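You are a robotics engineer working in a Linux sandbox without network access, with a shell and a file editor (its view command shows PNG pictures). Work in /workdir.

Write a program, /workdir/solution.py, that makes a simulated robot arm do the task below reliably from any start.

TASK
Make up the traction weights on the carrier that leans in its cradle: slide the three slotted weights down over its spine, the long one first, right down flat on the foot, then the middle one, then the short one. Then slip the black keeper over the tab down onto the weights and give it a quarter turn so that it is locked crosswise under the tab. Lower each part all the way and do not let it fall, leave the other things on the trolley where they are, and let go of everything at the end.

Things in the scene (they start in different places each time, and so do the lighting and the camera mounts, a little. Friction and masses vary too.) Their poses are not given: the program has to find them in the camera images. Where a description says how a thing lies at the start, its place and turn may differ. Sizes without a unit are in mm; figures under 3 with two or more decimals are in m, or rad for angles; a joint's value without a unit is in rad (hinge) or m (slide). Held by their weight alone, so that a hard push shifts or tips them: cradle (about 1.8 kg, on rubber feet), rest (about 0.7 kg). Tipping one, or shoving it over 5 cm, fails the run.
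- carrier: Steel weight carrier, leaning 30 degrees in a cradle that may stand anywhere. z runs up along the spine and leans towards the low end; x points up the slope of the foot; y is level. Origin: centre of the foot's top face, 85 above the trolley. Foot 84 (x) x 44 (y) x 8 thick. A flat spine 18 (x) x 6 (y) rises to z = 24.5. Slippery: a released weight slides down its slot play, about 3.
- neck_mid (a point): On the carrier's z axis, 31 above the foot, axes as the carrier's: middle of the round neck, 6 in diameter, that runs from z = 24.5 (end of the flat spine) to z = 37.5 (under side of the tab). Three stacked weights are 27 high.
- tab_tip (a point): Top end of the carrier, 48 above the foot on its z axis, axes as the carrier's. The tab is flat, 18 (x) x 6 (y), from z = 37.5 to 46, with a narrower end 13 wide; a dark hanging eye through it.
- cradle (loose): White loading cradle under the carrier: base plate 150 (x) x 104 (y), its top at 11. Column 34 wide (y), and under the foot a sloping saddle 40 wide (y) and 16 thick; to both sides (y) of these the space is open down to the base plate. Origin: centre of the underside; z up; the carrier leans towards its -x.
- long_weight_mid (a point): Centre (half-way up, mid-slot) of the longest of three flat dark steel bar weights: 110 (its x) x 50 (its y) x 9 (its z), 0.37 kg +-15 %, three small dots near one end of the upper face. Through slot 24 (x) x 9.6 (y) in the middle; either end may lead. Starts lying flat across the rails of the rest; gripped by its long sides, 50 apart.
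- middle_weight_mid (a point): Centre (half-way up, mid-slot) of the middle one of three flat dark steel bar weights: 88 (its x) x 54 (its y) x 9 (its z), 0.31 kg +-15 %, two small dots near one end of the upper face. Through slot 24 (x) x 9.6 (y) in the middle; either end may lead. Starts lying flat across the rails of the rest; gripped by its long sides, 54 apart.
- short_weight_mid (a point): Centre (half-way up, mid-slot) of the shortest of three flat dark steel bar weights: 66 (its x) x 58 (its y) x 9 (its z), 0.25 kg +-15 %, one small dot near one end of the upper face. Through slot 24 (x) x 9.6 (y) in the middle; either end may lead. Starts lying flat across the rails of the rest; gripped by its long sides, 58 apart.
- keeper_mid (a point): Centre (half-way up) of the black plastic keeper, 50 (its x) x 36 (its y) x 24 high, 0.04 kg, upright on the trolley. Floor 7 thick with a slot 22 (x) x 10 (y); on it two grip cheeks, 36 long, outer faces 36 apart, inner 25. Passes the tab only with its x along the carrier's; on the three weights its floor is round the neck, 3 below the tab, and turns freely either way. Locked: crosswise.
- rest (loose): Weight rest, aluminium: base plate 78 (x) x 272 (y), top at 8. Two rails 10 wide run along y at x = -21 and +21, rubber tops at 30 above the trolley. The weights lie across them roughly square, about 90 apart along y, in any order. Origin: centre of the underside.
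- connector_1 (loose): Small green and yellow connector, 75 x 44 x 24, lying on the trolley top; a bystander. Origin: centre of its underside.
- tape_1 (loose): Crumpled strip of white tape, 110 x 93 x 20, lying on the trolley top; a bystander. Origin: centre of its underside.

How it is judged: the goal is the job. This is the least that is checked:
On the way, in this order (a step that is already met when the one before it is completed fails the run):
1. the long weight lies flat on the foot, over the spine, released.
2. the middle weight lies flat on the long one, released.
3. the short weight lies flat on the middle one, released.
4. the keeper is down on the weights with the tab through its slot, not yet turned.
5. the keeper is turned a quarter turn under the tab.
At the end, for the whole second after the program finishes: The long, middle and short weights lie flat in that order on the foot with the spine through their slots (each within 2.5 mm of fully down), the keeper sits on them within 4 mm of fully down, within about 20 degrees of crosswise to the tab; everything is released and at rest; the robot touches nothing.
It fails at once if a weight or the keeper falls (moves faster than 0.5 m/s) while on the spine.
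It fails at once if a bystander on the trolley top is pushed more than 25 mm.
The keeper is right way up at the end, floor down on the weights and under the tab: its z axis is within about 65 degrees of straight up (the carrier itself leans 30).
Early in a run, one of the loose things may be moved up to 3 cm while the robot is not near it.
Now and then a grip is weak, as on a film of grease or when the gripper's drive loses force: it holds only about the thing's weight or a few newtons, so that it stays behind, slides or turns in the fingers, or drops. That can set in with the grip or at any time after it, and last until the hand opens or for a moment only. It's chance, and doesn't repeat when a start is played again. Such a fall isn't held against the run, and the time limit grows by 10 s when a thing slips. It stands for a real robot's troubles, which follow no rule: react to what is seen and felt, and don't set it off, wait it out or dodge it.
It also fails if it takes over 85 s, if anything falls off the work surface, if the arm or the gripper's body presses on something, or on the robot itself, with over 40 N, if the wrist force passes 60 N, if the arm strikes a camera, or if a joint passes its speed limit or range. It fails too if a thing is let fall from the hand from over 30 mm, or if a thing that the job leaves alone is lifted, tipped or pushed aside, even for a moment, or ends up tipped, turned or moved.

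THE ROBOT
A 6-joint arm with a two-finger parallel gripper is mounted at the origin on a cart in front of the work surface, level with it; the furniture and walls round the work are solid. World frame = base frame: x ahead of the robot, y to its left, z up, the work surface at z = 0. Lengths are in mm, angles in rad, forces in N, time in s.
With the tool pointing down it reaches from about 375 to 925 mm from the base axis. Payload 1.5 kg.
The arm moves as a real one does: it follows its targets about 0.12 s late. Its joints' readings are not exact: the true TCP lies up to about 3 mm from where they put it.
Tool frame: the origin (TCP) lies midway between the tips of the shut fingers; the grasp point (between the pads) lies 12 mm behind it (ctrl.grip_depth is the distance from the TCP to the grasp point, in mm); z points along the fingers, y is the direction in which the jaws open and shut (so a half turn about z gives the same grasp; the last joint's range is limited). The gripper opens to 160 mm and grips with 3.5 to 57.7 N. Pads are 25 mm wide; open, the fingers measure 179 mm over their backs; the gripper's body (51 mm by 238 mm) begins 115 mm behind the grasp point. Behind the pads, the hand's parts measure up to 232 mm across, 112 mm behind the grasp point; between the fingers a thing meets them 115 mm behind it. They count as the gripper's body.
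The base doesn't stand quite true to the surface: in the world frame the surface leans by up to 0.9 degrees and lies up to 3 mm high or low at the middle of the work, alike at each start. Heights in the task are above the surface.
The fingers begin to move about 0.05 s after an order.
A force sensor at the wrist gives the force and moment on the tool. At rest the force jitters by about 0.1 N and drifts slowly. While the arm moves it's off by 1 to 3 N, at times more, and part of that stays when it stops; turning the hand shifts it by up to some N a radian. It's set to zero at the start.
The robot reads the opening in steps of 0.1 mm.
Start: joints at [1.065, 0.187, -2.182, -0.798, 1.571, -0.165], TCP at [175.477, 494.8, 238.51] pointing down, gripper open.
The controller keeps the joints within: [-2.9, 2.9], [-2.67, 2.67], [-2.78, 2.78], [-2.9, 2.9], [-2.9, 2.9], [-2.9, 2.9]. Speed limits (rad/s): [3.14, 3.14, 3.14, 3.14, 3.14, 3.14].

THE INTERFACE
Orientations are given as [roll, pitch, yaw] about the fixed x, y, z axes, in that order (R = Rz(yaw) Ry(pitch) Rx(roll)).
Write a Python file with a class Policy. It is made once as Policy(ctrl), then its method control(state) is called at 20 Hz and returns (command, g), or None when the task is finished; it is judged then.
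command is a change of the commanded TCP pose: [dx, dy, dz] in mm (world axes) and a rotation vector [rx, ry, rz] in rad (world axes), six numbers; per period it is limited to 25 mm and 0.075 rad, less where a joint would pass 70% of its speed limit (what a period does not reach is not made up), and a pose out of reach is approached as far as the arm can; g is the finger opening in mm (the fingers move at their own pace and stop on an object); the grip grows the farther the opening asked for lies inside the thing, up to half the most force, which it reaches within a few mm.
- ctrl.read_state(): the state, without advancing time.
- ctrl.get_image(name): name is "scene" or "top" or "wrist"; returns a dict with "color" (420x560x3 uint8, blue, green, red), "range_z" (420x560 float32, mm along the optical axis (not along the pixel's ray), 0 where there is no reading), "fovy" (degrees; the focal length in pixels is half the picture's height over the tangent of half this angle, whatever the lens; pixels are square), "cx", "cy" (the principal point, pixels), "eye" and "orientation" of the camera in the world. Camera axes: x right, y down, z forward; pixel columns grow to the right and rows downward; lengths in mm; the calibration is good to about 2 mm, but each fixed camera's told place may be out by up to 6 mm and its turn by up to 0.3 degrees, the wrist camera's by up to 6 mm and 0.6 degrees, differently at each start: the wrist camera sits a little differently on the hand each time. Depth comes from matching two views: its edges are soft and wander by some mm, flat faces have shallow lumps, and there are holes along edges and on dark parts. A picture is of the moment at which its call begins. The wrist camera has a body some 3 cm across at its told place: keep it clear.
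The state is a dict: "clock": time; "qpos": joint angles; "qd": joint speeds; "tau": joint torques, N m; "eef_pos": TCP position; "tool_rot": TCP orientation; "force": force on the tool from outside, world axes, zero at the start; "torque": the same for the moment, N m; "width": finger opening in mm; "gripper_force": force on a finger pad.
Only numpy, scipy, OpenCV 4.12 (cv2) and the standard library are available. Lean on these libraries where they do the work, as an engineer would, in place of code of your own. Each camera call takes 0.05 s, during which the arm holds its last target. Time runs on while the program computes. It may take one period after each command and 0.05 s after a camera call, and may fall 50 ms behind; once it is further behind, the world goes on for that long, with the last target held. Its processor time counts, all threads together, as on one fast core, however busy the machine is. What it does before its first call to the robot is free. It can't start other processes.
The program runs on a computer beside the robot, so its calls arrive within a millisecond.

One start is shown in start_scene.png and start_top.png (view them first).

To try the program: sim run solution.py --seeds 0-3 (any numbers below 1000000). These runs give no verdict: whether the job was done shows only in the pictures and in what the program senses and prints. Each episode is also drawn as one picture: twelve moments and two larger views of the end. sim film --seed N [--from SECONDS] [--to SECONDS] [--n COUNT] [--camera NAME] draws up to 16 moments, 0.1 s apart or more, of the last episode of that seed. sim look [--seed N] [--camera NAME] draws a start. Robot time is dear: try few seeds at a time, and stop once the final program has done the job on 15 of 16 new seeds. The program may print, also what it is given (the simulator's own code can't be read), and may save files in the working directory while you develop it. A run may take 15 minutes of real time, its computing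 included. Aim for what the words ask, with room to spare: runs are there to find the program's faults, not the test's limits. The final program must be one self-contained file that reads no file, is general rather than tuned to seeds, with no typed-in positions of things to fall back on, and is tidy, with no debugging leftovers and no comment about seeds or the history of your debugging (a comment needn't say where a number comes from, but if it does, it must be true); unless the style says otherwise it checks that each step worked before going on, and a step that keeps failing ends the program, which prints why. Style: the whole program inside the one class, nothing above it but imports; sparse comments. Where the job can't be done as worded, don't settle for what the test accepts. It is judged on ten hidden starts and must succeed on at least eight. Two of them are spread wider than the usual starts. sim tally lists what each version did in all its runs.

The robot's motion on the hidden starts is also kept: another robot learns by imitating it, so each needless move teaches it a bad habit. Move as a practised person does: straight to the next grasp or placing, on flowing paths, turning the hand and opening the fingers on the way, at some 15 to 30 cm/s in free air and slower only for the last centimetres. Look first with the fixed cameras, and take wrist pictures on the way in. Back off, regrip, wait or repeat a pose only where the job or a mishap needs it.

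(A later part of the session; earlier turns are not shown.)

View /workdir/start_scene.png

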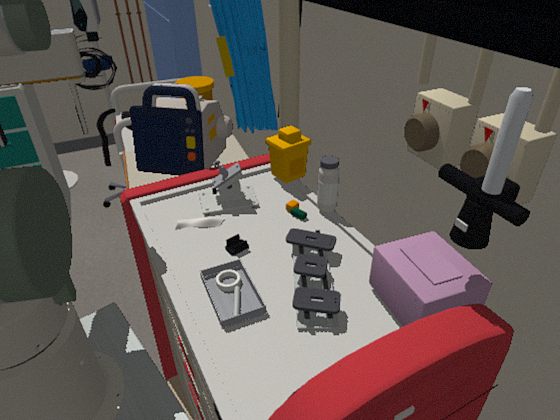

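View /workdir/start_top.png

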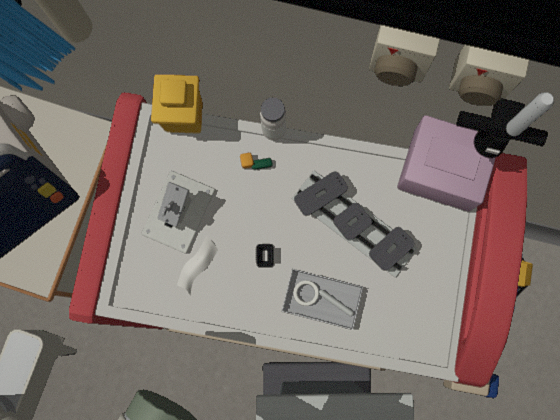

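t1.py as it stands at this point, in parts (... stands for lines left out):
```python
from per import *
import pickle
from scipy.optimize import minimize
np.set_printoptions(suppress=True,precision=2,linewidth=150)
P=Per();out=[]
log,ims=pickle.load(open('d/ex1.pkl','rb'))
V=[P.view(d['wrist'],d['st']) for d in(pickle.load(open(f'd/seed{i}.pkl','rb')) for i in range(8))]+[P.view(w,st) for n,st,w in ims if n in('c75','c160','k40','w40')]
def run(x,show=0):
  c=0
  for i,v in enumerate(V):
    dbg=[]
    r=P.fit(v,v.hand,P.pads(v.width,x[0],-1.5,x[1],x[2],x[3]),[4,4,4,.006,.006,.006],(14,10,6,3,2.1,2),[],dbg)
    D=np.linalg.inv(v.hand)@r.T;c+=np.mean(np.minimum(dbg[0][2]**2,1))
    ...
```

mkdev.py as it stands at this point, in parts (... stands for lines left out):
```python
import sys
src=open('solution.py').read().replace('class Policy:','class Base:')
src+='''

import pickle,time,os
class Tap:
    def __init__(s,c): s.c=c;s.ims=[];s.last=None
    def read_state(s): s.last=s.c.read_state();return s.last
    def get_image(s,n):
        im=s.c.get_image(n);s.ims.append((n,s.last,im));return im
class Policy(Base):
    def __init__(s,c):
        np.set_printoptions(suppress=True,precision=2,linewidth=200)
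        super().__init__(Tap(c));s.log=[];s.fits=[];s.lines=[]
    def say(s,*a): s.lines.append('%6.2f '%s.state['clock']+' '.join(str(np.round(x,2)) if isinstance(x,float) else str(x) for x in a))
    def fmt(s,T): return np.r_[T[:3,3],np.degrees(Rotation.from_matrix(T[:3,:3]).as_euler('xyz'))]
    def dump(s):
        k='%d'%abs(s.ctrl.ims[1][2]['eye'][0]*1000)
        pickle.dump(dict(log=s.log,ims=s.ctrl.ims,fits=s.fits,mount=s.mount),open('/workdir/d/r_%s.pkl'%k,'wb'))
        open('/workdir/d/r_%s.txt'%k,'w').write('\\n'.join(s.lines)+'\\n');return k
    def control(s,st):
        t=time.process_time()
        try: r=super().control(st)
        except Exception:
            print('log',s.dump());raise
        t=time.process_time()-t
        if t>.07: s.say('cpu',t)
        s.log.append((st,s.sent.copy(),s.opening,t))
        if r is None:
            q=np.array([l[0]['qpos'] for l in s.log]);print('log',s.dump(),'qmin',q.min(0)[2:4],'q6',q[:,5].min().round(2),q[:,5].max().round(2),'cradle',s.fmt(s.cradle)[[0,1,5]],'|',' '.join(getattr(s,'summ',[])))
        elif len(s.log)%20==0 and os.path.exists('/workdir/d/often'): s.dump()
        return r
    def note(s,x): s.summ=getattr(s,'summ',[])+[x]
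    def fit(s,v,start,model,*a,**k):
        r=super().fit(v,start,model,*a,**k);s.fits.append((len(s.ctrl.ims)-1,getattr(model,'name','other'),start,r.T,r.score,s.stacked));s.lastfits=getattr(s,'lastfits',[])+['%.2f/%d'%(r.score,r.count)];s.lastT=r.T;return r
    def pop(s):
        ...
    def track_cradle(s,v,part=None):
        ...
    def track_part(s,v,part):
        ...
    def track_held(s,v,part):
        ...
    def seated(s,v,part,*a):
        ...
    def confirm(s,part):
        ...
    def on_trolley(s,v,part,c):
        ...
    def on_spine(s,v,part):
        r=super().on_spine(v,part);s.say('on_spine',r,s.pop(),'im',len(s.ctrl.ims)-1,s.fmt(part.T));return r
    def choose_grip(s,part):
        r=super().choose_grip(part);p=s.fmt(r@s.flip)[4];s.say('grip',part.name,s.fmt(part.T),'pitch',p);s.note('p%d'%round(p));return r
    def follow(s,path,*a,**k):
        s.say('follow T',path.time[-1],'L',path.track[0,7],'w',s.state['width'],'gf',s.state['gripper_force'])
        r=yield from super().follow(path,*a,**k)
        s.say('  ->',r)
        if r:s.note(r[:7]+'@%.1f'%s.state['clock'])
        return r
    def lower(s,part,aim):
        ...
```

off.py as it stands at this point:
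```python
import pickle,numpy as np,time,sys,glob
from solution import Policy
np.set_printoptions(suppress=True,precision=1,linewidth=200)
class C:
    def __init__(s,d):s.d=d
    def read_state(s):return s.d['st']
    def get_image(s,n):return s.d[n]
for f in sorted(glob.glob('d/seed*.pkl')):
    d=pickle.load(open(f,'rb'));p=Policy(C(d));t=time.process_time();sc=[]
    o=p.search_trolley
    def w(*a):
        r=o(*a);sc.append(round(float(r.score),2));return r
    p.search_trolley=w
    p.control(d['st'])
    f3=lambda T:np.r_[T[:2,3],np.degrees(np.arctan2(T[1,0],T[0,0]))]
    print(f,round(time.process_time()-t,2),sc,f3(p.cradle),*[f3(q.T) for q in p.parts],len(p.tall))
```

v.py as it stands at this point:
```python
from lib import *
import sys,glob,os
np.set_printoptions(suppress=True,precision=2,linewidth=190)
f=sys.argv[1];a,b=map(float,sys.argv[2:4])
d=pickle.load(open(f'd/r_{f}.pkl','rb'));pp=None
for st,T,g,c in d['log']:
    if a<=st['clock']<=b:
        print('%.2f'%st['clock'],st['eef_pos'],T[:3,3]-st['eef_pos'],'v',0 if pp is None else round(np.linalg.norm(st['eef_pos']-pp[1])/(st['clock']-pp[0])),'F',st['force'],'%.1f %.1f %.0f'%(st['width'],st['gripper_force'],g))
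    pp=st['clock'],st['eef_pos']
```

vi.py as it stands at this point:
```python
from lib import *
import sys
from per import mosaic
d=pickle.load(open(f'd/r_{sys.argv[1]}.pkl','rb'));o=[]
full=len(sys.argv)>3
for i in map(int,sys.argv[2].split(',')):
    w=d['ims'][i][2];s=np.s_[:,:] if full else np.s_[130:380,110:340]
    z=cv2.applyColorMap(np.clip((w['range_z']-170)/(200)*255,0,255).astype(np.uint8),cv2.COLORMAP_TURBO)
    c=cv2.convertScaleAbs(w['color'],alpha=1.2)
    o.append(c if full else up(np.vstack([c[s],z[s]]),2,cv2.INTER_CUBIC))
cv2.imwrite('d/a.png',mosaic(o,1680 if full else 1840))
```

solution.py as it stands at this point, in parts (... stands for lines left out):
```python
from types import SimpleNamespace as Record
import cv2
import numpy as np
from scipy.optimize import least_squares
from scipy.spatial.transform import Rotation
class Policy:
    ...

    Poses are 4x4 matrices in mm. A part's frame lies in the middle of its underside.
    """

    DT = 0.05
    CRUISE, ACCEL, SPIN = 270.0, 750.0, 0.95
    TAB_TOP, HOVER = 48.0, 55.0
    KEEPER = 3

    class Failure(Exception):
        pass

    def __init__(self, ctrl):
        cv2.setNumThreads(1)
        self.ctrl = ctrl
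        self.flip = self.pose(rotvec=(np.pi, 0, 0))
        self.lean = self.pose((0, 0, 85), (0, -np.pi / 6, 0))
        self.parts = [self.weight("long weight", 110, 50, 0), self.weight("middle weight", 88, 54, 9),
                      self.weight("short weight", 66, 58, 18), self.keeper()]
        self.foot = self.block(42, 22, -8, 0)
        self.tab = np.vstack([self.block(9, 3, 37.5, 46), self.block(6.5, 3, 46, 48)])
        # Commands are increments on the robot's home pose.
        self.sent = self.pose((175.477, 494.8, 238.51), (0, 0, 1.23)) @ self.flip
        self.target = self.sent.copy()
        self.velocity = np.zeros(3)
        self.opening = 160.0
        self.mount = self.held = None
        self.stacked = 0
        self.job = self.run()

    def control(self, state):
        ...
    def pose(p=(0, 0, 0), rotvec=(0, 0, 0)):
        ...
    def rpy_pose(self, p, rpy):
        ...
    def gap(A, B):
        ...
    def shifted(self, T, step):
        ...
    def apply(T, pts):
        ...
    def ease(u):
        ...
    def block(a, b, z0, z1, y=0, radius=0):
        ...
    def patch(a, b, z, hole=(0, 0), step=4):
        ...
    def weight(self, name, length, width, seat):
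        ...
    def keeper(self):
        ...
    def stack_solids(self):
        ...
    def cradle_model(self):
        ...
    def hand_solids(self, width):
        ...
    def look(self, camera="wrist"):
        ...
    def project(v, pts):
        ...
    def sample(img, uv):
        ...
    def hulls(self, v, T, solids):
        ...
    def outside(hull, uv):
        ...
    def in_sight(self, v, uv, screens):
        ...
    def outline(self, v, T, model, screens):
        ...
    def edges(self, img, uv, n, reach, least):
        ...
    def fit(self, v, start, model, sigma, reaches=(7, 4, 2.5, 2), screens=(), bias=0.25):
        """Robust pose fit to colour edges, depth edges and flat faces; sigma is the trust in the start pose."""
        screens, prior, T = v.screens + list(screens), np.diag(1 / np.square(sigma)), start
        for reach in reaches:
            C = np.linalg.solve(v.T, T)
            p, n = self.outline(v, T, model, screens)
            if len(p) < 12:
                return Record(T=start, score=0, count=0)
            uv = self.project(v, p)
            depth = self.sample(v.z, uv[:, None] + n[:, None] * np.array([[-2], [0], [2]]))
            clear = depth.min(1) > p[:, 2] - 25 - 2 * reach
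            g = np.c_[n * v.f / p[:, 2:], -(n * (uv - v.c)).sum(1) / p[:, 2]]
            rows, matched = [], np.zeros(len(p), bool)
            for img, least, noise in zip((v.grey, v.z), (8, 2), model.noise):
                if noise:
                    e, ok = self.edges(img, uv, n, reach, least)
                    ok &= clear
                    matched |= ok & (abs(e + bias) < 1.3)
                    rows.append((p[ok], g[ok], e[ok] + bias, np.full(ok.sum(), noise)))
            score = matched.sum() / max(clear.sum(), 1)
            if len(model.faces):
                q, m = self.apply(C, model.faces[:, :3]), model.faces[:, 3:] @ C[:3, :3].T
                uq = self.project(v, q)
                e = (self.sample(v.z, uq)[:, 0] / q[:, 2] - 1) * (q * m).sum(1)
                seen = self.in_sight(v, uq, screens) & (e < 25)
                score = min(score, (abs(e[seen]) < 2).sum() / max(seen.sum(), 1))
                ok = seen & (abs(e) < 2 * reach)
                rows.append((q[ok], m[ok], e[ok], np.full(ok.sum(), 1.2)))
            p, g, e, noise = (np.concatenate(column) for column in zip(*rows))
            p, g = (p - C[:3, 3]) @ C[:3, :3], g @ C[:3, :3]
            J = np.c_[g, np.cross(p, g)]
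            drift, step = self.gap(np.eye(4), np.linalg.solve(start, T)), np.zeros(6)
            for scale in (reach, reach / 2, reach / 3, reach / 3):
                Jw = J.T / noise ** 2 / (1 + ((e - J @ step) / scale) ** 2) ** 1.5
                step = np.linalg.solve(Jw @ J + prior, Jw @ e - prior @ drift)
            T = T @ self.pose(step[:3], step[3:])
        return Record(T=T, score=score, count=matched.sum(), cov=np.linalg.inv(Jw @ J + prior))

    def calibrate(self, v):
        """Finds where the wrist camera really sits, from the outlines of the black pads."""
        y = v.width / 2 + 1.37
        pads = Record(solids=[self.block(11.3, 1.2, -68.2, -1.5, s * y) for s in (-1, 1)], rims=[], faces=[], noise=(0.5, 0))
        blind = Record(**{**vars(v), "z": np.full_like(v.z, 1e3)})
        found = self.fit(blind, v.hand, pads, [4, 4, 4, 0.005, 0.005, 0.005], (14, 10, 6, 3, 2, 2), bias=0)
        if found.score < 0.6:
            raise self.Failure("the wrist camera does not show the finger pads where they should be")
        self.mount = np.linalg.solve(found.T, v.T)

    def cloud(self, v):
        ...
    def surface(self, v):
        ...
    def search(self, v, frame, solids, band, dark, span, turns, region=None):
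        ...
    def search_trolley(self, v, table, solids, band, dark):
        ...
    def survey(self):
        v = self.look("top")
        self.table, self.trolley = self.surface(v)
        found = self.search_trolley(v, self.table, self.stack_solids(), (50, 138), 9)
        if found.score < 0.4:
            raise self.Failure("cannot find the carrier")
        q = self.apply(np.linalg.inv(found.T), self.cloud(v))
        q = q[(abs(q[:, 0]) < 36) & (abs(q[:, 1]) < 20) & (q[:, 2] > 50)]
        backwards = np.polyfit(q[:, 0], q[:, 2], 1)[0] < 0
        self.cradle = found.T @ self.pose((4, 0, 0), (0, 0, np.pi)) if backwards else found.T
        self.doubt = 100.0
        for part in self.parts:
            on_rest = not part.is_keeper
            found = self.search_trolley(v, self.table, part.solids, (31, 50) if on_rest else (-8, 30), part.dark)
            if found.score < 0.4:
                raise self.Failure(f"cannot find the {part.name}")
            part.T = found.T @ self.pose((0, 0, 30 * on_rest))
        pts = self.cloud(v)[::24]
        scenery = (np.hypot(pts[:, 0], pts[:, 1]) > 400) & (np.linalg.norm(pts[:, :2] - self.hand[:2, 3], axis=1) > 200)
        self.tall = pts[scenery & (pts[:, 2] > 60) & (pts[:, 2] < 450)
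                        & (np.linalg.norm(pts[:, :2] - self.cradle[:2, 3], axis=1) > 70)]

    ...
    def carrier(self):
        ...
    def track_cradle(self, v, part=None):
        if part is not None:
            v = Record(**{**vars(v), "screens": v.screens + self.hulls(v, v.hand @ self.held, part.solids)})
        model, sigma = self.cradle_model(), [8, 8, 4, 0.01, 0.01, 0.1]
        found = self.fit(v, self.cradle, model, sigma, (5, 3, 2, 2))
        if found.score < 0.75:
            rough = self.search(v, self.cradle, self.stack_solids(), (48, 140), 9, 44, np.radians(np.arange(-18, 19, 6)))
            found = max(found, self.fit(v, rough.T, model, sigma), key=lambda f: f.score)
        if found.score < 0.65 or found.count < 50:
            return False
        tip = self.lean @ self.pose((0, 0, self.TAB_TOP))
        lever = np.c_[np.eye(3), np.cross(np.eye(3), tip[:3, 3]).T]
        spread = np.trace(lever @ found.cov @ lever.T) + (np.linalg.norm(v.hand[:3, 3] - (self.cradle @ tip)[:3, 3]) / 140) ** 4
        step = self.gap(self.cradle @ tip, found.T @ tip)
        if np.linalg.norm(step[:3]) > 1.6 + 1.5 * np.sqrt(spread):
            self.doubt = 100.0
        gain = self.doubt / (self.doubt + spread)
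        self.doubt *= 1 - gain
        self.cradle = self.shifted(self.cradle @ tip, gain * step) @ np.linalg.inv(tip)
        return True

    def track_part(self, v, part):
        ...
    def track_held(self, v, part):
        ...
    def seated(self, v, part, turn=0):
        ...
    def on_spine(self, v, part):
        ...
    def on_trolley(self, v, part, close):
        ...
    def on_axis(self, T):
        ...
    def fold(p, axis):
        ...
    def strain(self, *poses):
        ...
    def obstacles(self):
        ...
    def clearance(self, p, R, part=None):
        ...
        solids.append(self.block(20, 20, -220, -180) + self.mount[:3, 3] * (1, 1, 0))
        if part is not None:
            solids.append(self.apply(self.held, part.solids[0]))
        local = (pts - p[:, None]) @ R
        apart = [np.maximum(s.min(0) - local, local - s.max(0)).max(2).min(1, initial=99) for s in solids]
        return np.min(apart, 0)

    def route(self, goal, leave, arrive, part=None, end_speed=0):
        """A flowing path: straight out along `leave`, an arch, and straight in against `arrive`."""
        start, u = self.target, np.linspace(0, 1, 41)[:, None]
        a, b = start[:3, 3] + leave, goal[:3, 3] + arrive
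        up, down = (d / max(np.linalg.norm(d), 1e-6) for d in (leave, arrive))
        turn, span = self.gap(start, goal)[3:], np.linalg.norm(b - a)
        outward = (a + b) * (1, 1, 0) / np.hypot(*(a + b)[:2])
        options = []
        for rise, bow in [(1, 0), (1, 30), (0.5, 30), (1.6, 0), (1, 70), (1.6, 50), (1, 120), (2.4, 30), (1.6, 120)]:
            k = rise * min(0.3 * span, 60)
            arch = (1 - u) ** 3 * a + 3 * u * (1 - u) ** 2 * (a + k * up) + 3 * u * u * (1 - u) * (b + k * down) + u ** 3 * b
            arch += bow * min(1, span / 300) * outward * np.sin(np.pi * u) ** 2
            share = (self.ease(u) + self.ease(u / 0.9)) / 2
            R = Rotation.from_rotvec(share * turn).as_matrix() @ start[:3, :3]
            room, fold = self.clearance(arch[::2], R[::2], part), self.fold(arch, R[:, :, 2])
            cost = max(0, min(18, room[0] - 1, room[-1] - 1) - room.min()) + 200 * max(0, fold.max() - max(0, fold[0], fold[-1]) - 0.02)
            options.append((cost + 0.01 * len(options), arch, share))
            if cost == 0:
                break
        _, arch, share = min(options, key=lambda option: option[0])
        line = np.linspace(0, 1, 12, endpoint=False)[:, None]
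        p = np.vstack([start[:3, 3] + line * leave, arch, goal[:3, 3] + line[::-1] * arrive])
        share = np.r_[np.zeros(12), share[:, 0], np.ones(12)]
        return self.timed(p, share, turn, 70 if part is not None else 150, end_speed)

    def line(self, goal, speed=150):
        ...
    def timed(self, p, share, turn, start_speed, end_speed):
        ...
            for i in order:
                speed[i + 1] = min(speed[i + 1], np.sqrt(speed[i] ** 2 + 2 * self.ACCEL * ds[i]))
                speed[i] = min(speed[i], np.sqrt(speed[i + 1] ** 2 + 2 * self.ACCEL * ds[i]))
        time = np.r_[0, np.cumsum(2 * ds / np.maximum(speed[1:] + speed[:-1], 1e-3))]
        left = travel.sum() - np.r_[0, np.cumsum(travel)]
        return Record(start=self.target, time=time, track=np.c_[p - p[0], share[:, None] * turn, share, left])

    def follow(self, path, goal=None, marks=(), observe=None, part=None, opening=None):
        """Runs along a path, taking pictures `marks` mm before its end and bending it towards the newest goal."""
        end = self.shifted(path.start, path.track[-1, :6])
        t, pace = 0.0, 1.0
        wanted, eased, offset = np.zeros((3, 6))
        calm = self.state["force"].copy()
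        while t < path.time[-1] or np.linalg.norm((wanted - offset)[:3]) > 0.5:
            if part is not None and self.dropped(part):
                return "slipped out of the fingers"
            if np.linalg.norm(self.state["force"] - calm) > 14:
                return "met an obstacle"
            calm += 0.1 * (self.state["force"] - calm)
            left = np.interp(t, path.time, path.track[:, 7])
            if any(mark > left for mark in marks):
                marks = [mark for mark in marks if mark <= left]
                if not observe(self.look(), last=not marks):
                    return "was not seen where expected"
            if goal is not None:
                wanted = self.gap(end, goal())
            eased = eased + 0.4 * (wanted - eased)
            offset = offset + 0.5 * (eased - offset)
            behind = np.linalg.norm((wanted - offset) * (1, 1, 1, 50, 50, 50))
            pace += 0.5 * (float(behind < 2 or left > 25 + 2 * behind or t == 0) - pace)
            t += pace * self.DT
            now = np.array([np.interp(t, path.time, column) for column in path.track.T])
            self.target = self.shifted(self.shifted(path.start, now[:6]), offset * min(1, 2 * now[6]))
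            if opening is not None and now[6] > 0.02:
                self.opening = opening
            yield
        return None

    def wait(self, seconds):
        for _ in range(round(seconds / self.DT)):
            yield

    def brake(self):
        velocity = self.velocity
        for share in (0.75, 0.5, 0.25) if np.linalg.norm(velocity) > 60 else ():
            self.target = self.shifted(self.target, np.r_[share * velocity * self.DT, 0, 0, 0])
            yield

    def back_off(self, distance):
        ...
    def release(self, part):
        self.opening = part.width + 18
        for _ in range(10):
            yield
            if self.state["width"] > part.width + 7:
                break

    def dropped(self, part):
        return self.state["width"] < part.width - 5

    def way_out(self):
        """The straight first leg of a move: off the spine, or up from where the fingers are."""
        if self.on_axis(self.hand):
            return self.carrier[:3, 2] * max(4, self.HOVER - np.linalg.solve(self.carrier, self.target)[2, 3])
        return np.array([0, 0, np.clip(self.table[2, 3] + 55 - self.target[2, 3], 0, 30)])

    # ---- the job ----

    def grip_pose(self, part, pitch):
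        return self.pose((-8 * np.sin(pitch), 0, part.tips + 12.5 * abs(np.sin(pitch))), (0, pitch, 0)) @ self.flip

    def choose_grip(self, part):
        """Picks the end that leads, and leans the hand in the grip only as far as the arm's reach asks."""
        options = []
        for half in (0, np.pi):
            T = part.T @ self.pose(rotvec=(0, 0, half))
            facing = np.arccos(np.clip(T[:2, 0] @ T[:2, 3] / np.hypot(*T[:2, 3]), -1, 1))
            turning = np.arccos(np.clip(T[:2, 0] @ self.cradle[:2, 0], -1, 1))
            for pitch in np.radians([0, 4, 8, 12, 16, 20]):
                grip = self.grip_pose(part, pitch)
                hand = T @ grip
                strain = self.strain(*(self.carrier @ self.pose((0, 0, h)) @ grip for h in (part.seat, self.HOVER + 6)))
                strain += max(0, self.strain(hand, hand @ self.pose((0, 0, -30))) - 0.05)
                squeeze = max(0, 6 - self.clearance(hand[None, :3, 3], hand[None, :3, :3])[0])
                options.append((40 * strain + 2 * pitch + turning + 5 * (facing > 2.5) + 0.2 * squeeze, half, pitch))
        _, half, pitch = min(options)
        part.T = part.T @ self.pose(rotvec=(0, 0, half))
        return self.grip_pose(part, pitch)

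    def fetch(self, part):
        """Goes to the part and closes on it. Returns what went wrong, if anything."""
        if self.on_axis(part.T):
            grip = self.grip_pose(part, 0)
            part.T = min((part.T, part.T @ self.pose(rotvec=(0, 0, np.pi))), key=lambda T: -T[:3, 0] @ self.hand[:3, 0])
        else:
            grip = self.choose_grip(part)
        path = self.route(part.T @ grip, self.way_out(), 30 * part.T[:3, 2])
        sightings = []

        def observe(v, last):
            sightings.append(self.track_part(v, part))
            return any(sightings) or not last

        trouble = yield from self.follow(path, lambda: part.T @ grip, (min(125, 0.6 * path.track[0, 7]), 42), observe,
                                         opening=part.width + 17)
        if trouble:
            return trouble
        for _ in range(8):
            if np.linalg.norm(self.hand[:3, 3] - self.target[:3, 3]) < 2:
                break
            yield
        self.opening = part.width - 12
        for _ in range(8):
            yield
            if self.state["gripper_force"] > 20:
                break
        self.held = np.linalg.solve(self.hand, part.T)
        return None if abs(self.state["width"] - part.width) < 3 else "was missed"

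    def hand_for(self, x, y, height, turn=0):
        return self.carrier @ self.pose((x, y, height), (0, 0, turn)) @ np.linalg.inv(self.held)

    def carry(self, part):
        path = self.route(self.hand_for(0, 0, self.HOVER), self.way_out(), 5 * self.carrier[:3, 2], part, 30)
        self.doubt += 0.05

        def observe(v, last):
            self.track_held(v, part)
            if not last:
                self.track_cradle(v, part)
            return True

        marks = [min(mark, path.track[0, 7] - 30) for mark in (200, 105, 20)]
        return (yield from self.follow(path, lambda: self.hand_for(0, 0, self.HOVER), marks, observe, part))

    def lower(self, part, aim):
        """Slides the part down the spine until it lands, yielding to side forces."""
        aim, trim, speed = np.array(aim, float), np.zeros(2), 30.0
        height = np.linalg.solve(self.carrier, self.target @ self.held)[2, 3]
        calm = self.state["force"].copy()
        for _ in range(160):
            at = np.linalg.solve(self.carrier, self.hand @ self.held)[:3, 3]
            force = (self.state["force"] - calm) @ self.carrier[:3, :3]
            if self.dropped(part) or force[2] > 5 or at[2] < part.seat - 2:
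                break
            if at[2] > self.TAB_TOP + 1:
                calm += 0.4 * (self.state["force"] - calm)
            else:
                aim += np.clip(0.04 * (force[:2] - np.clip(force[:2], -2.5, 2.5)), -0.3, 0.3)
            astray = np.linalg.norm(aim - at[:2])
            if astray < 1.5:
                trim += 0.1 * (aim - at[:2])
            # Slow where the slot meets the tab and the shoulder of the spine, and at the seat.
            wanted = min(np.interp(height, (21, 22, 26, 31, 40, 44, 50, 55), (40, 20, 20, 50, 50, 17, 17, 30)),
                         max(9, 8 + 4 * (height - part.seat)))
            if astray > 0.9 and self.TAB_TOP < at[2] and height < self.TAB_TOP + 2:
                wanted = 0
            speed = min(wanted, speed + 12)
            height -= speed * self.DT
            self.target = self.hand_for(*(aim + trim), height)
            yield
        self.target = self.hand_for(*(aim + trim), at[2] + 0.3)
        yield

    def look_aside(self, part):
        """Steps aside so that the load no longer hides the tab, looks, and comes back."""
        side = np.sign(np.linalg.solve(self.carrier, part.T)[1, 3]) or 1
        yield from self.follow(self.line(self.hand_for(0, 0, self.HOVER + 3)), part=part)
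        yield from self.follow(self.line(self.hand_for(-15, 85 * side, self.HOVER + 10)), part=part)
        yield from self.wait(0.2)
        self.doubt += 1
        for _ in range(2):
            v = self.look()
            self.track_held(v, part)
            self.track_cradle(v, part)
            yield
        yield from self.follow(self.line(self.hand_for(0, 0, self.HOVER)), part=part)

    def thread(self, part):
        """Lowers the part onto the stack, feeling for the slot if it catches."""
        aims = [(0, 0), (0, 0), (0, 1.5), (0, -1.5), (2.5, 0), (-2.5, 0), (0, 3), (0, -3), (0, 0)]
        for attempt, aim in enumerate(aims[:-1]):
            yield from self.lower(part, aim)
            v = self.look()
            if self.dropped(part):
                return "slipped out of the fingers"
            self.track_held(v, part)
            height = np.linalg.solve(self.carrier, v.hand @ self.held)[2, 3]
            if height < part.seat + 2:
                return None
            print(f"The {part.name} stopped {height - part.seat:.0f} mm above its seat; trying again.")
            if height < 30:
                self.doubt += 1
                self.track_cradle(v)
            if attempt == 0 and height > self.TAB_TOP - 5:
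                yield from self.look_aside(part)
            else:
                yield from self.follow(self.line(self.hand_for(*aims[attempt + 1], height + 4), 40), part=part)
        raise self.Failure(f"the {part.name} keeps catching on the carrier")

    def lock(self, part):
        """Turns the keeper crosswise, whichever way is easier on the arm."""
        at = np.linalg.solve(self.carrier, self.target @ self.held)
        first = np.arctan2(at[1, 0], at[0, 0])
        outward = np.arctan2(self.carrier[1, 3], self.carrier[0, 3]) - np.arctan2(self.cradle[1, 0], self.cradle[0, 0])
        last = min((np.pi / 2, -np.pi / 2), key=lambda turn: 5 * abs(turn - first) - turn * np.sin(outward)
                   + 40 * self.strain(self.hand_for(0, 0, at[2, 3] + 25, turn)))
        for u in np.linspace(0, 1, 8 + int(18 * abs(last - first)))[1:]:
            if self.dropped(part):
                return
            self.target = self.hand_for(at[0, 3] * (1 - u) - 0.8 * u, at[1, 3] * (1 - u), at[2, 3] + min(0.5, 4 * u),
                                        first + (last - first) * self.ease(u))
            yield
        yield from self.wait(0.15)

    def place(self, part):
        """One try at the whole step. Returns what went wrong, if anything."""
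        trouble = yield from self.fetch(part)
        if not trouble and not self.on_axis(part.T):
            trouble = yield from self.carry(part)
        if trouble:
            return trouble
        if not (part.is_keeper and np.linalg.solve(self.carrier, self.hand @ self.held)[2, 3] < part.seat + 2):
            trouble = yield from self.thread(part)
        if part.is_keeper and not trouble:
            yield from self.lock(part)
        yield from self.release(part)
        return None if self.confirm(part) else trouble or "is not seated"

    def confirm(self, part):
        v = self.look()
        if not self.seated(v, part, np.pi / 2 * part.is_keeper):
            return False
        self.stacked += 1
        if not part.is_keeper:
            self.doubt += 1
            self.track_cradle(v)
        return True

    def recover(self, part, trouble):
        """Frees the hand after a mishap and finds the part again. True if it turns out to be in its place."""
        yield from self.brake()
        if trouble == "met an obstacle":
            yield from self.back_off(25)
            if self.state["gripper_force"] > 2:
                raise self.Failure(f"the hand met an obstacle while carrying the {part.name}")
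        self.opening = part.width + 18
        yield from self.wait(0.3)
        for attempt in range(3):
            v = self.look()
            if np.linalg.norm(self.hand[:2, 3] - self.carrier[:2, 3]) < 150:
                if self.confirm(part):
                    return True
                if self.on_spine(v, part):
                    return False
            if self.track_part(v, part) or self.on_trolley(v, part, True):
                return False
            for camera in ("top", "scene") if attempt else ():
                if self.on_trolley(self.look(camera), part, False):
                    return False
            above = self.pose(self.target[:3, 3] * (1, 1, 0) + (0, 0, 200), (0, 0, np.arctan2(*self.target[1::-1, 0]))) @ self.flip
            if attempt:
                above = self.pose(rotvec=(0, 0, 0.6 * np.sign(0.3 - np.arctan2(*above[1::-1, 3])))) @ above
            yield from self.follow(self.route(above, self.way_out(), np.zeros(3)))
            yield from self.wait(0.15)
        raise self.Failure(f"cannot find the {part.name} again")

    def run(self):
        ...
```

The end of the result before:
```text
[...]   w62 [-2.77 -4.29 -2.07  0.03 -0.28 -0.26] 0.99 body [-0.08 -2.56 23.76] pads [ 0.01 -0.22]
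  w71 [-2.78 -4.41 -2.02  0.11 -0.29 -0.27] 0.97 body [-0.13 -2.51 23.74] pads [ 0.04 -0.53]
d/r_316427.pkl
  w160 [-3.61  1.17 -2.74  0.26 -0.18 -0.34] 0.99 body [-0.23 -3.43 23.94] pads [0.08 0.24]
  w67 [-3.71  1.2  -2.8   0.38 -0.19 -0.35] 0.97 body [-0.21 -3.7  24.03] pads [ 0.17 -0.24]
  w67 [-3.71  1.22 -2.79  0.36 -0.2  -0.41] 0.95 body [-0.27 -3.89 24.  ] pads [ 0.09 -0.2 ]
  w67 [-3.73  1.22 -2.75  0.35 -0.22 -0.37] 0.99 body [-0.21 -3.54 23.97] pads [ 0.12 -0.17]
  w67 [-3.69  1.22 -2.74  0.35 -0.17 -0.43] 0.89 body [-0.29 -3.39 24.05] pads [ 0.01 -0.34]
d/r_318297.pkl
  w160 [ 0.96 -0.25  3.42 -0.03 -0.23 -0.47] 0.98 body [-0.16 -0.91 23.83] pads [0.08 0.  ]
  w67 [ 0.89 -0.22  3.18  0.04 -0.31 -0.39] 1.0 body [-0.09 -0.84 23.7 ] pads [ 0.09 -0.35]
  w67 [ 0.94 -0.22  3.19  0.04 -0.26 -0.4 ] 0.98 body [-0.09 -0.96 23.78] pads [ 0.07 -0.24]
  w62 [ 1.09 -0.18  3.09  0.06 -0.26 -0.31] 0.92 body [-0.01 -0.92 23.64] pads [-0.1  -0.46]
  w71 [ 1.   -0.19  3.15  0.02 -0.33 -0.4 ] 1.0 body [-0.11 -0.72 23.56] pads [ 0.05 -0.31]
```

```bash
cd /workdir; python3 - <<'E'
s=open('solution.py').read()
def rep(a,b,new):
    global s
    i=s.index(a);j=s.index(b,i) if b else len(s);s=s[:i]+new+s[j:]
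rep("        y = v.width / 2 + 1.37","        if found.score < 0.6:\n            raise self.Failure(\"the wrist",'''        half = v.width / 2
        faces = [(x, s * half, z, 0, -s, 0) for s in (-1, 1) for x in (-6, 0, 6) for z in range(-60, -8, 5)]
        pads = Record(solids=[self.block(11.3, 1.2, -68.2, -1.5, s * (half + 1.37)) for s in (-1, 1)], rims=[],
                      faces=np.array(faces), noise=(0.5, 0), slack=999)
        found = max((self.fit(v, v.hand @ self.pose((x, 0, z)), pads, [9, 9, 9, 0.005, 0.005, 0.005], (12, 7, 4, 3, 2, 2), bias=0)
                     for x in (-2.5, 2.5) for z in (-5, 0, 5)), key=lambda f: f.score - f.error)
''')
s=s.replace("p[:, 2] - 25 - 2 * reach",'p[:, 2] - getattr(model, "slack", 25) - 2 * reach')
s=s.replace("score=0, count=0)","score=0, count=0, error=9)").replace("count=matched.sum(), cov","count=matched.sum(), error=np.median(abs(e)), cov")
open('solution.py','w').write(s)
E
cat > t5.py <<'E'
import pickle,numpy as np,glob,cv2,time
from solution import Policy,Record,Rotation
np.set_printoptions(suppress=True,precision=2,linewidth=200)
class C:
    def read_state(s):return s.st
    def get_image(s,n):return s.im
c=C();p=Policy(c)
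def go(st,im):
    c.st,c.im=st,im;p.mount=None;v=p.look();t=time.time();L=[]
    o=Policy.fit
    def w(*a,**k):
        r=o(p,*a,**k);L.append(round(float(r.score-r.error),2));return r
    p.fit=w;p.calibrate(v)
    D=p.gap(np.eye(4),np.linalg.solve(v.hand,v.T)@np.linalg.inv(p.mount))*[1,1,1,57.3,57.3,57.3];print('  w%.0f'%v.width,D,L,round(time.time()-t,3))
for f in sorted(glob.glob('d/r_*.pkl')):
    d=pickle.load(open(f,'rb'));print(f)
    for n,st,im in [i for i in d['ims'] if i[0]=='wrist' and i[1]['gripper_force']<1][:4]: go(st,im)
for i in range(8):
    d=pickle.load(open(f'd/seed{i}.pkl','rb'));go(d['st'],d['wrist'])
E
python3 t5.py
```

```text
d/r_300868.pkl
  w160 [-0.8   1.4  -5.48  0.07 -0.2  -0.3 ] [0.67, 0.59, 0.58, 0.68, 0.59, 0.59] 0.033
  w67 [-0.83  1.47 -5.69  0.1  -0.26 -0.28] [0.8, 0.78, 0.23, 0.79, 0.22, 0.24] 0.028
  w67 [-0.85  1.33 -5.68  0.23 -0.28 -0.49] [0.67, 0.67, 0.35, 0.67, 0.35, 0.36] 0.028
  w62 [-0.76  1.47 -5.9   0.11 -0.33 -0.22] [0.72, 0.19, 0.19, 0.19, 0.2, 0.18] 0.028
d/r_302768.pkl
  w160 [-4.39  0.89  0.   -0.33 -0.13  0.19] [0.66, 0.38, 0.39, 0.66, 0.38, 0.38] 0.029
  w67 [-4.47  0.87 -0.06 -0.29 -0.14  0.02] [0.84, 0.84, 0.83, 0.84, 0.82, 0.83] 0.027
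  w67 [-4.49  0.9  -0.11 -0.32 -0.03  0.14] [0.82, 0.82, 0.81, 0.82, 0.81, 0.81] 0.027
  w62 [-5.25  0.63  1.28 -0.25 -0.09  0.09] [0.67, 0.69, 0.67, 0.66, 0.67, 0.66] 0.027
d/r_316149.pkl
  w160 [-2.8  -4.39 -1.89  0.07 -0.23 -0.29] [0.77, 0.77, 0.77, 0.47, 0.47, 0.47] 0.03
  w67 [-2.96 -4.39 -1.92  0.08 -0.41 -0.24] [0.75, 0.76, 0.76, 0.75, 0.75, 0.75] 0.028
  w67 [-2.92 -4.41 -1.91  0.09 -0.35 -0.3 ] [0.74, 0.74, 0.76, 0.74, 0.74, 0.74] 0.027
  w62 [-2.78 -4.3  -2.05  0.03 -0.28 -0.27] [0.79, 0.44, 0.43, 0.79, 0.43, 0.44] 0.027
d/r_316427.pkl
  w160 [-3.62  1.17 -2.73  0.29 -0.19 -0.33] [0.71, 0.7, 0.71, 0.7, 0.7, 0.7] 0.029
  w67 [-3.72  1.2  -2.79  0.38 -0.19 -0.35] [0.82, 0.82, 0.82, 0.82, 0.81, 0.81] 0.027
  w67 [-3.72  1.22 -2.79  0.36 -0.21 -0.4 ] [0.78, 0.78, 0.78, 0.79, 0.78, 0.78] 0.027
  w67 [-3.73  1.22 -2.75  0.36 -0.22 -0.37] [0.83, 0.83, 0.83, 0.82, 0.84, 0.83] 0.026
d/r_318297.pkl
  w160 [ 0.95 -0.25  3.43 -0.01 -0.24 -0.46] [0.74, 0.73, 0.75, 0.73, 0.74, 0.74] 0.029
  w67 [ 0.89 -0.22  3.19  0.04 -0.31 -0.39] [0.74, 0.76, 0.76, 0.75, 0.75, 0.75] 0.026
  w67 [ 0.93 -0.22  3.19  0.04 -0.28 -0.4 ] [0.77, 0.78, 0.78, 0.76, 0.77, 0.77] 0.026
  w62 [ 1.09 -0.19  3.1   0.07 -0.26 -0.32] [0.56, 0.58, 0.56, 0.57, 0.57, 0.57] 0.026
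  w160 [-3.64  1.15 -2.69  0.3  -0.17 -0.33] [0.68, 0.69, 0.69, 0.69, 0.69, 0.69] 0.028
  w160 [-2.84 -4.41 -1.85  0.08 -0.23 -0.3 ] [0.78, 0.77, 0.77, 0.46, 0.48, 0.48] 0.028
  w160 [-4.43  0.88  0.06 -0.29 -0.12  0.2 ] [0.63, 0.37, 0.38, 0.64, 0.38, 0.39] 0.027
  w160 [-0.17 -0.34 -3.59  0.13 -0.22 -0.21] [0.73, 0.73, 0.73, 0.73, 0.73, 0.72] 0.027
  w160 [ 0.92 -0.26  3.46 -0.01 -0.23 -0.46] [0.74, 0.74, 0.74, 0.75, 0.74, 0.74] 0.027
  w160 [ 4.2   1.25  1.31 -0.14 -0.08  0.14] [0.73, 0.74, 0.72, 0.73, 0.72, 0.73] 0.027
  w160 [-0.83  1.38 -5.43  0.07 -0.2  -0.31] [0.71, 0.61, 0.6, 0.71, 0.6, 0.61] 0.027
  w160 [-0.97 -1.77 -2.35 -0.21 -0.37 -0.47] [0.71, 0.71, 0.72, 0.71, 0.71, 0.71] 0.027
```

```bash
cd /workdir; python3 - <<'E'
s=open('solution.py').read()
def rep(a,b,new):
    global s
    i=s.index(a);j=s.index(b,i) if b else len(s);s=s[:i]+new+s[j:]
def sub(a,b):
    global s
    assert s.count(a)==1,a;s=s.replace(a,b)
sub("for x in (-2.5, 2.5) for z in (-5, 0, 5))","for x in (-3, 3) for z in (-8, -4, 0, 4))")
sub("    KEEPER = 3\n","""    KEEPER = 3
    DROPPED, BLOCKED, UNSEEN, ASKEW = ("slipped out of the fingers", "met an obstacle", "was not seen where expected",
                                       "sits badly in the fingers")
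""")
sub("if found.score < 0.65 or found.count < 50:","if found.score < 0.65 or found.count < 35:")
sub("        self.doubt = 100.0\n        for part","        self.doubt = 100.0\n        for part")
rep("    def route(","    def line(",'''    def route(self, goal, leave, arrive, part=None, sweep=None, end_speed=0):
        """A flowing path: straight out along `leave`, an arch, and in against `arrive`, level from `sweep` if given."""
        start, u = self.target, np.linspace(0, 1, 41)[:, None]
        w = np.linspace(0, 1, 13)[:, None]
        tail = goal[:3, 3] + ((1 - w) * arrive if sweep is None else (1 - w ** 2) * arrive + (1 - w) ** 2 * sweep)
        a, b = start[:3, 3] + leave, tail[0]
        up, back = (d / max(np.linalg.norm(d), 1e-6) for d in (leave, arrive if sweep is None else sweep))
        turn, span = self.gap(start, goal)[3:], np.linalg.norm(b - a)
        outward = (a + b) * (1, 1, 0) / np.hypot(*(a + b)[:2])
        share = (self.ease(u) + self.ease(u / 0.9)) / 2
        R = Rotation.from_rotvec(share * turn).as_matrix() @ start[:3, :3]
        options = []
        for rise, bow in [(1, 0), (1, 30), (0.5, 30), (1.6, 0), (1, 70), (1.6, 50), (1, 120), (2.4, 30), (1.6, 120)]:
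            k = rise * min(0.3 * span, 60)
            arch = (1 - u) ** 3 * a + 3 * u * (1 - u) ** 2 * (a + k * up) + 3 * u * u * (1 - u) * (b + k * back) + u ** 3 * b
            arch += bow * min(1, span / 300) * outward * np.sin(np.pi * u) ** 2
            room, fold = self.clearance(arch[::2], R[::2], part), self.fold(arch, R[:, :, 2])
            cost = max(0, min(18, room[0] - 1, room[-1] - 1) - room.min())
            cost += 200 * max(0, fold.max() - max(0.02, fold[0], fold[-1]) - 0.005)
            options.append((cost + 0.01 * len(options), arch))
            if cost == 0:
                break
        p = np.vstack([start[:3, 3] + w[:-1] * leave, min(options, key=lambda option: option[0])[1], tail[1:]])
        return self.timed(p, np.r_[np.zeros(12), share[:, 0], np.ones(12)], turn, 150 if part is None else 70, end_speed)

''')
rep("    def follow(","    def wait(",'''    def follow(self, path, goal=None, marks=(), observe=None, part=None, opening=None):
        """Runs along a path, taking pictures `marks` mm before its end and bending it towards the newest goal."""
        end = self.shifted(path.start, path.track[-1, :6])
        t, pace = 0.0, 1.0
        wanted, eased, offset = np.zeros((3, 6))
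        calm = self.state["force"].copy()
        while t < path.time[-1] or np.linalg.norm((wanted - offset)[:3]) > 0.5:
            if part is not None and self.dropped(part):
                return self.DROPPED
            if min(np.linalg.norm(self.state["force"] - calm), np.linalg.norm(self.state["force"]) - np.linalg.norm(calm) + 4) > 14:
                return self.BLOCKED
            calm += 0.1 * (self.state["force"] - calm)
            left, arm_left = np.interp((t, t - self.LAG), path.time, path.track[:, 7])
            if any(mark > arm_left for mark in marks):
                marks = [mark for mark in marks if mark <= arm_left]
                trouble = observe(self.look(), len(marks))
                if trouble:
                    return trouble
            if goal is not None:
                wanted = self.gap(end, goal())
            eased = eased + 0.4 * (wanted - eased)
            offset = offset + 0.5 * (eased - offset)
            behind = np.linalg.norm((wanted - offset) * (1, 1, 1, 50, 50, 50))
            pace += 0.5 * (float(behind < 2 or left > 25 + 2 * behind) - pace)
            t += pace * self.DT
            now = np.array([np.interp(t, path.time, column) for column in path.track.T])
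            self.target = self.shifted(self.shifted(path.start, now[:6]), offset * min(1, 2 * now[6]))
            if opening is not None and now[6] > 0.02:
                self.opening = opening
            yield
        return None

    def steer(self, goal, mm=3.5, rad=0.02):
        step = self.gap(self.target, goal)
        self.target = self.shifted(self.target, step / max(1, np.linalg.norm(step[:3]) / mm, np.linalg.norm(step[3:]) / rad))

''')
sub("    DT = 0.05\n","    DT, LAG = 0.05, 0.15\n")
rep("    def way_out(","    # ---- the job",'''    def way_out(self):
        """The straight first leg of a move: off the spine, or up from where the fingers are."""
        if self.on_axis(self.hand):
            return self.carrier[:3, 2] * max(6, self.HOVER - np.linalg.solve(self.carrier, self.target)[2, 3])
        return np.array([0, 0, np.clip(self.table[2, 3] + 55 - self.target[2, 3], 0, 30)])

''')
sub('''                strain = self.strain(*(self.carrier @ self.pose((0, 0, h)) @ grip for h in (part.seat, self.HOVER + 6)))
''','''                poses = [self.carrier @ self.pose((0, 0, h)) @ grip for h in (part.seat, self.HOVER + 6)]
                strain = self.strain(*poses)
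                if self.doubt > 50:
                    # The cradle has not been seen from close by yet: allow for the viewpoint and for a nudge.
                    poses.append(self.carrier @ self.pose(self.viewpoint(part)) @ grip)
                    nudge = np.r_[-25 * self.cradle[:2, 3] / np.hypot(*self.cradle[:2, 3]), 0, 0, 0, 0]
                    strain += max(0, self.strain(*(self.shifted(pose, nudge) for pose in poses)) - self.FOLD_LIMIT)
''')
sub("self.strain(hand, hand @ self.pose((0, 0, -30))) - 0.05)","self.strain(hand, hand @ self.pose((0, 0, -30))) - 0.03)")
sub("    KEEPER = 3\n","    FOLD_LIMIT = 0.055\n    KEEPER = 3\n")
sub('''    def choose_grip(''','''    def viewpoint(self, part):
        """Where, beside the tab on the side the part comes from, the camera sees the tab past the load."""
        return np.array([-4, np.copysign(62, np.linalg.solve(self.carrier, part.T)[1, 3]), self.HOVER + 12])

    def choose_grip(''')
rep("        def observe(v, last):\n            sightings","        if trouble:\n            return trouble\n        for _ in range(8)",'''        def observe(v, more):
            sightings.append(self.track_part(v, part))
            return None if more or any(sightings) else self.UNSEEN

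        marks = (min(135, 0.7 * path.track[0, 7]), 55)
        trouble = yield from self.follow(path, lambda: part.T @ grip, marks, observe, opening=part.width + 17)
''')
rep("        self.opening = part.width - 12\n","    def lower(",'''        self.opening = part.width - 12
        yield
        if self.doubt > 50:
            found = self.search(self.look("top"), self.cradle, self.stack_solids(), (50, 138), 9, 44,
                                np.radians(np.arange(-15, 16, 3)))
            if found.score > 0.6:
                self.cradle = found.T
        for _ in range(10):
            yield
            if self.state["gripper_force"] > 20:
                break
        self.held = np.linalg.solve(self.hand, part.T)
        if not self.on_axis(part.T):
            part.home = part.T
        if abs(self.state["width"] - part.width) > 3:
            return "was missed"
        return None if self.state["gripper_force"] > 12 else "is gripped too weakly"

    def hand_for(self, x, y, height, turn=0):
        return self.carrier @ self.pose((x, y, height), (0, 0, turn)) @ np.linalg.inv(self.held)

    def askew(self):
        return -self.held[2, 2] < np.cos(np.radians(30)) or self.strain(self.hand_for(0, 0, self.HOVER + 3)) > self.FOLD_LIMIT

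    def carry(self, part):
        """Brings the part over the tab; an unconfirmed carrier is passed at close range for a picture."""
        unsure, axis = self.doubt > 50, self.carrier[:3, 2]
        sweep = self.carrier[:3, :2] @ self.viewpoint(part)[:2] if unsure else None
        path = self.route(self.hand_for(0, 0, self.HOVER), self.way_out(), (12 if unsure else 5) * axis, part, sweep, 30)
        self.doubt += 0.05

        def observe(v, more):
            self.track_held(v, part)
            seen = more and self.track_cradle(v, part)
            if unsure and more == 1 and not seen:
                return self.UNSEEN
            return self.ASKEW if self.askew() else None

        marks = [min(mark, path.track[0, 7] - 30) for mark in ((165, 74, 14) if unsure else (130, 14))]
        trouble = yield from self.follow(path, lambda: self.hand_for(0, 0, self.HOVER), marks, observe, part)
        if trouble not in (self.UNSEEN, self.BLOCKED):
            return trouble
        yield from self.back_off(20) if trouble == self.BLOCKED else self.brake()
        return (yield from self.look_aside(part))

''')
sub('''            if self.dropped(part) or force[2] > 5 or at[2] < part.seat - 2:
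                break
''','''            if self.dropped(part) or force[2] > 5 or at[2] < part.seat - 2:
                break
            weak = 3 if self.state["gripper_force"] < 15 else max(0, weak - 1)
            if weak and tick % 2:
                self.track_held(self.look(), part)
                if self.askew():
                    break
                height = np.linalg.solve(self.carrier, self.target @ self.held)[2, 3]
''')
sub("        for _ in range(160):","        for tick in range(160):")
sub("aim, trim, speed = np.array(aim, float), np.zeros(2), 30.0","aim, trim, speed, weak = np.array(aim, float), np.zeros(2), 30.0, 0")
sub('''            self.target = self.hand_for(*(aim + trim), height)
            yield
        self.target = self.hand_for(*(aim + trim), at[2] + 0.3)
''','''            self.steer(self.hand_for(*(aim + trim), height))
            yield
        lead = np.linalg.solve(self.carrier, self.hand)[2, 3] - np.linalg.solve(self.carrier, self.target)[2, 3]
        self.target = self.shifted(self.target, np.r_[(lead + 0.3) * self.carrier[:3, 2], 0, 0, 0])
''')
rep("    def look_aside(","    def lock(",'''    def look_aside(self, part):
        """Steps aside so that the load no longer hides the tab, looks, and comes back over it."""
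        here = np.linalg.solve(self.carrier, self.hand)[1, 3]
        for side in (-75, 75) if here < -20 else (75, -75):
            aside = self.hand_for(0, side, self.HOVER + 14)
            if self.strain(aside) > self.FOLD_LIMIT - 0.01:
                continue
            if (yield from self.follow(self.route(aside, self.way_out(), np.zeros(3), part), part=part)) == self.DROPPED:
                return self.DROPPED
            yield from self.wait(0.15)
            self.doubt += 2
            v = self.look()
            self.track_held(v, part)
            if self.track_cradle(v, part):
                if self.askew():
                    return self.ASKEW
                back = self.route(self.hand_for(0, 0, self.HOVER), np.zeros(3), 10 * self.carrier[:3, 2], part)
                return (yield from self.follow(back, part=part))
        return "found no carrier to go on"

    def thread(self, part):
        """Lowers the part onto the stack, feeling for the slot if it catches."""
        aims = [(0, 0), (0, 0), (0, 1.5), (0, -1.5), (2.5, 0), (-2.5, 0), (0, 0)]
        for attempt, aim in enumerate(aims[:-1]):
            yield from self.lower(part, aim)
            v = self.look()
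            if self.dropped(part):
                return self.DROPPED
            self.track_held(v, part)
            height = np.linalg.solve(self.carrier, v.hand @ self.held)[2, 3]
            if height < part.seat + 2:
                return None
            if self.askew():
                return self.ASKEW
            print(f"The {part.name} stopped {height - part.seat:.0f} mm above its seat; trying again.")
            if height < 30:
                self.doubt += 1
                self.track_cradle(v)
            if attempt == 0 and height > self.TAB_TOP - 5:
                trouble = yield from self.look_aside(part)
            else:
                trouble = yield from self.follow(self.line(self.hand_for(*aims[attempt + 1], height + 5), 40), part=part)
            if trouble:
                return trouble
        return "keeps catching on the carrier"

''')
sub('''            self.target = self.hand_for(at[0, 3] * (1 - u) - 0.8 * u, at[1, 3] * (1 - u), at[2, 3] + min(0.5, 4 * u),
                                        first + (last - first) * self.ease(u))
''','''            self.steer(self.hand_for(at[0, 3] * (1 - u) - 0.8 * u, at[1, 3] * (1 - u), part.seat + 0.8,
                                     first + (last - first) * self.ease(u)), 1.5, min(0.074, 0.015 + 0.5 * u))
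''')
rep("    def place(","    def confirm(",'''    def place(self, part):
        """One try at the whole step. Returns what went wrong, if anything."""
        trouble = yield from self.fetch(part)
        if not trouble and not self.on_axis(part.T):
            trouble = yield from self.carry(part)
            self.loaded = True
        if not trouble and not (part.is_keeper and np.linalg.solve(self.carrier, self.hand @ self.held)[2, 3] < part.seat + 2):
            self.loaded = True
            trouble = yield from self.thread(part)
        if trouble:
            return trouble
        if part.is_keeper:
            yield from self.lock(part)
        yield from self.release(part)
        return None if self.confirm(part) else "is not seated"

    def put_back(self, part):
        """Sets the part down where it was picked up, as level as the hand can hold it."""
        hand = part.home @ np.linalg.inv(self.held)
        slant = np.arcsin(np.clip(-hand[:3, 2] @ part.home[:3, 0], -1, 1))
        for limit in np.radians([40, 25, 10, 0]):
            goal = part.home @ self.pose(rotvec=(0, np.clip(slant, -limit, limit) - slant, 0)) @ np.linalg.inv(self.held)
            pts = np.vstack([self.apply(self.held, np.vstack(part.solids)), self.block(13, 1, 0, 0)])
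            pts = self.apply(np.linalg.solve(part.home, goal), pts)
            goal = self.shifted(goal, np.r_[(3 - pts[:, 2].min()) * part.home[:3, 2], 0, 0, 0])
            if self.strain(goal, goal @ self.pose((0, 0, -25))) < 0.03:
                break
        leave = self.way_out() + 10 * self.carrier[:3, 2] * self.on_axis(self.hand)
        if (yield from self.follow(self.route(goal, leave, 25 * part.home[:3, 2], part), part=part)):
            return
        yield from self.wait(0.1)
        calm = self.state["force"].copy()
        for _ in range(60):
            if (self.state["force"] - calm)[2] > 3 or self.dropped(part) or self.target[2, 3] < part.home[2, 3] - 1:
                break
            self.target = self.shifted(self.target, np.r_[-0.6 * part.home[:3, 2], 0, 0, 0])
            yield
        self.target = self.hand.copy()

''')
rep("        yield from self.brake()\n        if trouble ==","        for attempt in range(3):",'''        yield from self.back_off(25) if trouble == self.BLOCKED else self.brake()
        if self.loaded and not self.dropped(part):
            yield from self.put_back(part)
        yield from self.release(part)
        yield from self.wait(0.2)
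''')
sub("        self.opening = part.width + 18\n        for _ in range(10)","        self.opening, self.loaded = part.width + 18, False\n        for _ in range(10)")
sub("        self.stacked = 0\n","        self.stacked, self.loaded = 0, False\n")
open('solution.py','w').write(s)

s=open('mkdev.py').read()
s=s.replace("""        im=s.c.get_image(n);s.ims.append((n,s.last,im));return im""","""        im=s.c.get_image(n);s.ims.append((n,s.last,im))
        if n=='top' and not s.k: s.k='%d'%abs(im['eye'][0]*1000);s.f=open('/workdir/d/r_%s.stream'%s.k,'wb');s.t=open('/workdir/d/r_%s.txt'%s.k,'w');print('log',s.k);s.put('im',s.ims[0])
        s.put('im',s.ims[-1]);return im
    def put(s,kind,x):
        if s.k: pickle.dump((kind,x),s.f);s.f.flush()""").replace("s.ims=[];s.last=None","s.ims=[];s.last=None;s.k=None")
s=s.replace("def say(s,*a): s.lines.append(","def say(s,*a): s.out(").replace("    def fmt(s,T)","    def out(s,x): s.ctrl.t.write(x+'\\\\n');s.ctrl.t.flush()\n    def fmt(s,T)")
i=s.index("    def dump(s):");j=s.index("    def note(")
s=s[:i]+'''    def control(s,st):
        t=time.process_time()
        r=super().control(st)
        t=time.process_time()-t
        if t>.09: s.say('cpu',t)
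        s.log.append((st,s.sent.copy(),s.opening,t));s.ctrl.put('log',s.log[-1])
        if r is None:
            q=np.array([l[0]['qpos'] for l in s.log]);print('qmin',q.min(0)[2:4],'q6',q[:,5].min().round(2),q[:,5].max().round(2),'cradle',s.fmt(s.cradle)[[0,1,5]].round(),'|',' '.join(getattr(s,'summ',[])))
        elif st['gripper_force']<15 and s.opening<st['width']-4 and s.log[-2][0]['gripper_force']>20: s.say('WEAK',st['gripper_force']);s.note('WEAK@%.1f'%st['clock'])
        return r
'''+s[j:]
s=s.replace("s.fits.append((len(s.ctrl.ims)-1,getattr(model,'name','other'),start,r.T,r.score,s.stacked));","")
s=s.replace("    def choose_grip(s,part):","    def survey(s):\n        super().survey();s.say('survey',s.pop(),s.fmt(s.cradle))\n    def choose_grip(s,part):").replace("s.say('follow T',","s.say('follow',s.cradle[:2,3],'T',")
open('mkdev.py','w').write(s)
open('lib.py','a').write('''
def load(k):
    d={'log':[],'ims':[]};f=open(f'd/r_{k}.stream','rb')
    while True:
        try: a,b=pickle.load(f)
        except Exception: return d
        d['ims' if a=='im' else 'log'].append(b)
''')
E
sed -i "s/pickle.load(open(f'd\/r_{f}.pkl','rb'))/load(f)/" v.py; sed -i "s/pickle.load(open(f'd\/r_{sys.argv\[1\]}.pkl','rb'))/load(sys.argv[1])/" vi.py
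cat > off2.py <<'E'
exec(open('off.py').read().split('for f in')[0])
for f in sorted(glob.glob('d/seed*.pkl')):
    d=pickle.load(open(f,'rb'));p=Policy(C(d));p.control(d['st']);o=[]
    for j,q in enumerate(p.parts):
        p.stacked=j;p.doubt=100 if j==0 else 1
        g=p.choose_grip(q);o.append(round(np.degrees(np.arcsin(-g[0,2]))))
    print(f,p.cradle[:2,3],o)
E
python3 off2.py; python3 mkdev.py;  sim run dev.py --seeds 1,2,3,5
```

```text
d/seed0.pkl [518.2 227.5] [0, 0, 0, 0]
d/seed1.pkl [600. 272.] [0, 0, 0, 0]
d/seed2.pkl [536. 307.] [0, 0, 0, 0]
d/seed3.pkl [493. 204.] [16, 0, 0, 0]
d/seed4.pkl [590. 325.] [0, 0, 0, 0]
d/seed5.pkl [470.1 153.1] [20, 12, 12, 12]
d/seed6.pkl [613. 322.] [0, 0, 0, 0]
d/seed7.pkl [587.7 295.3] [0, 0, 0, 0]
seed 1: ran (35.03 s, 0.18 s of it while the program computed)
  peaks (forces smoothed over 0.04 s; joint_speed as a share of its limit): {'wrist_N': 9.77, 'joint_speed': 0.42}
  printed:
    log 316149
    qmin [-2.63 -2.24] q6 -1.55 1.03 cradle [586. 243.  13.] | p0 h-0.5/F2 e[-0.7-0.5] p0 h-0.2/F3 e[0.20.1] p0 h-0.6/F2 e[-0.1-0.1] p0 h-0.1/F3 e[0. -0.]
seed 2: ran (33.52 s, 0.17 s of it while the program computed)
  peaks (forces smoothed over 0.04 s; joint_speed as a share of its limit): {'wrist_N': 9.08, 'joint_speed': 0.43}
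  printed:
    log 302768
    qmin [-2.69 -2.31] q6 -1.11 0.51 cradle [522. 305.  -1.] | p0 h-0.2/F1 e[0.2 -0.6] p0 h-0.2/F1 e[-0.1-0.2] p0 h-0.1/F2 e[0.1 -0.2] p0 h0.4/F1 e[-0. 0.]
seed 3: ran (33.63 s, 0.18 s of it while the program computed)
  peaks (forces smoothed over 0.04 s; joint_speed as a share of its limit): {'wrist_N': 9.56, 'joint_speed': 0.46}
  printed:
    log 317956
    The middle weight was not seen where expected.
    qmin [-2.74 -2.48] q6 -1.23 0.85 cradle [484. 190.  -2.] | p16 h-0.5/F2 e[-0.5-0.3] p4 was not@10.5 p4 h-0.1/F2 e[0.4 -0.1] p4 h-0.1/F1 e[0.10. ] p4 h-0.1/F2 e[0.0.]
seed 5: ran (31.12 s, 0.17 s of it while the program computed)
  peaks (forces smoothed over 0.04 s; joint_speed as a share of its limit): {'wrist_N': 11.12, 'joint_speed': 0.47}
  printed:
    log 293079
    qmin [-2.7  -2.17] q6 -0.96 0.47 cradle [482. 141. -14.] | p20 h-0.4/F2 e[-0.2 0.3] p12 h-0.2/F2 e[-0.2-0.1] p12 h-0.3/F2 e[-0.  0.1] p12 h0.5/F2 e[0.0.]
seed 1 drawn, picture: /workdir/pics/film_22_1.png
seed 2 drawn, picture: /workdir/pics/film_22_2.png
seed 3 drawn, picture: /workdir/pics/film_22_3.png
seed 5 drawn, picture: /workdir/pics/film_22_5.png
4 run
```

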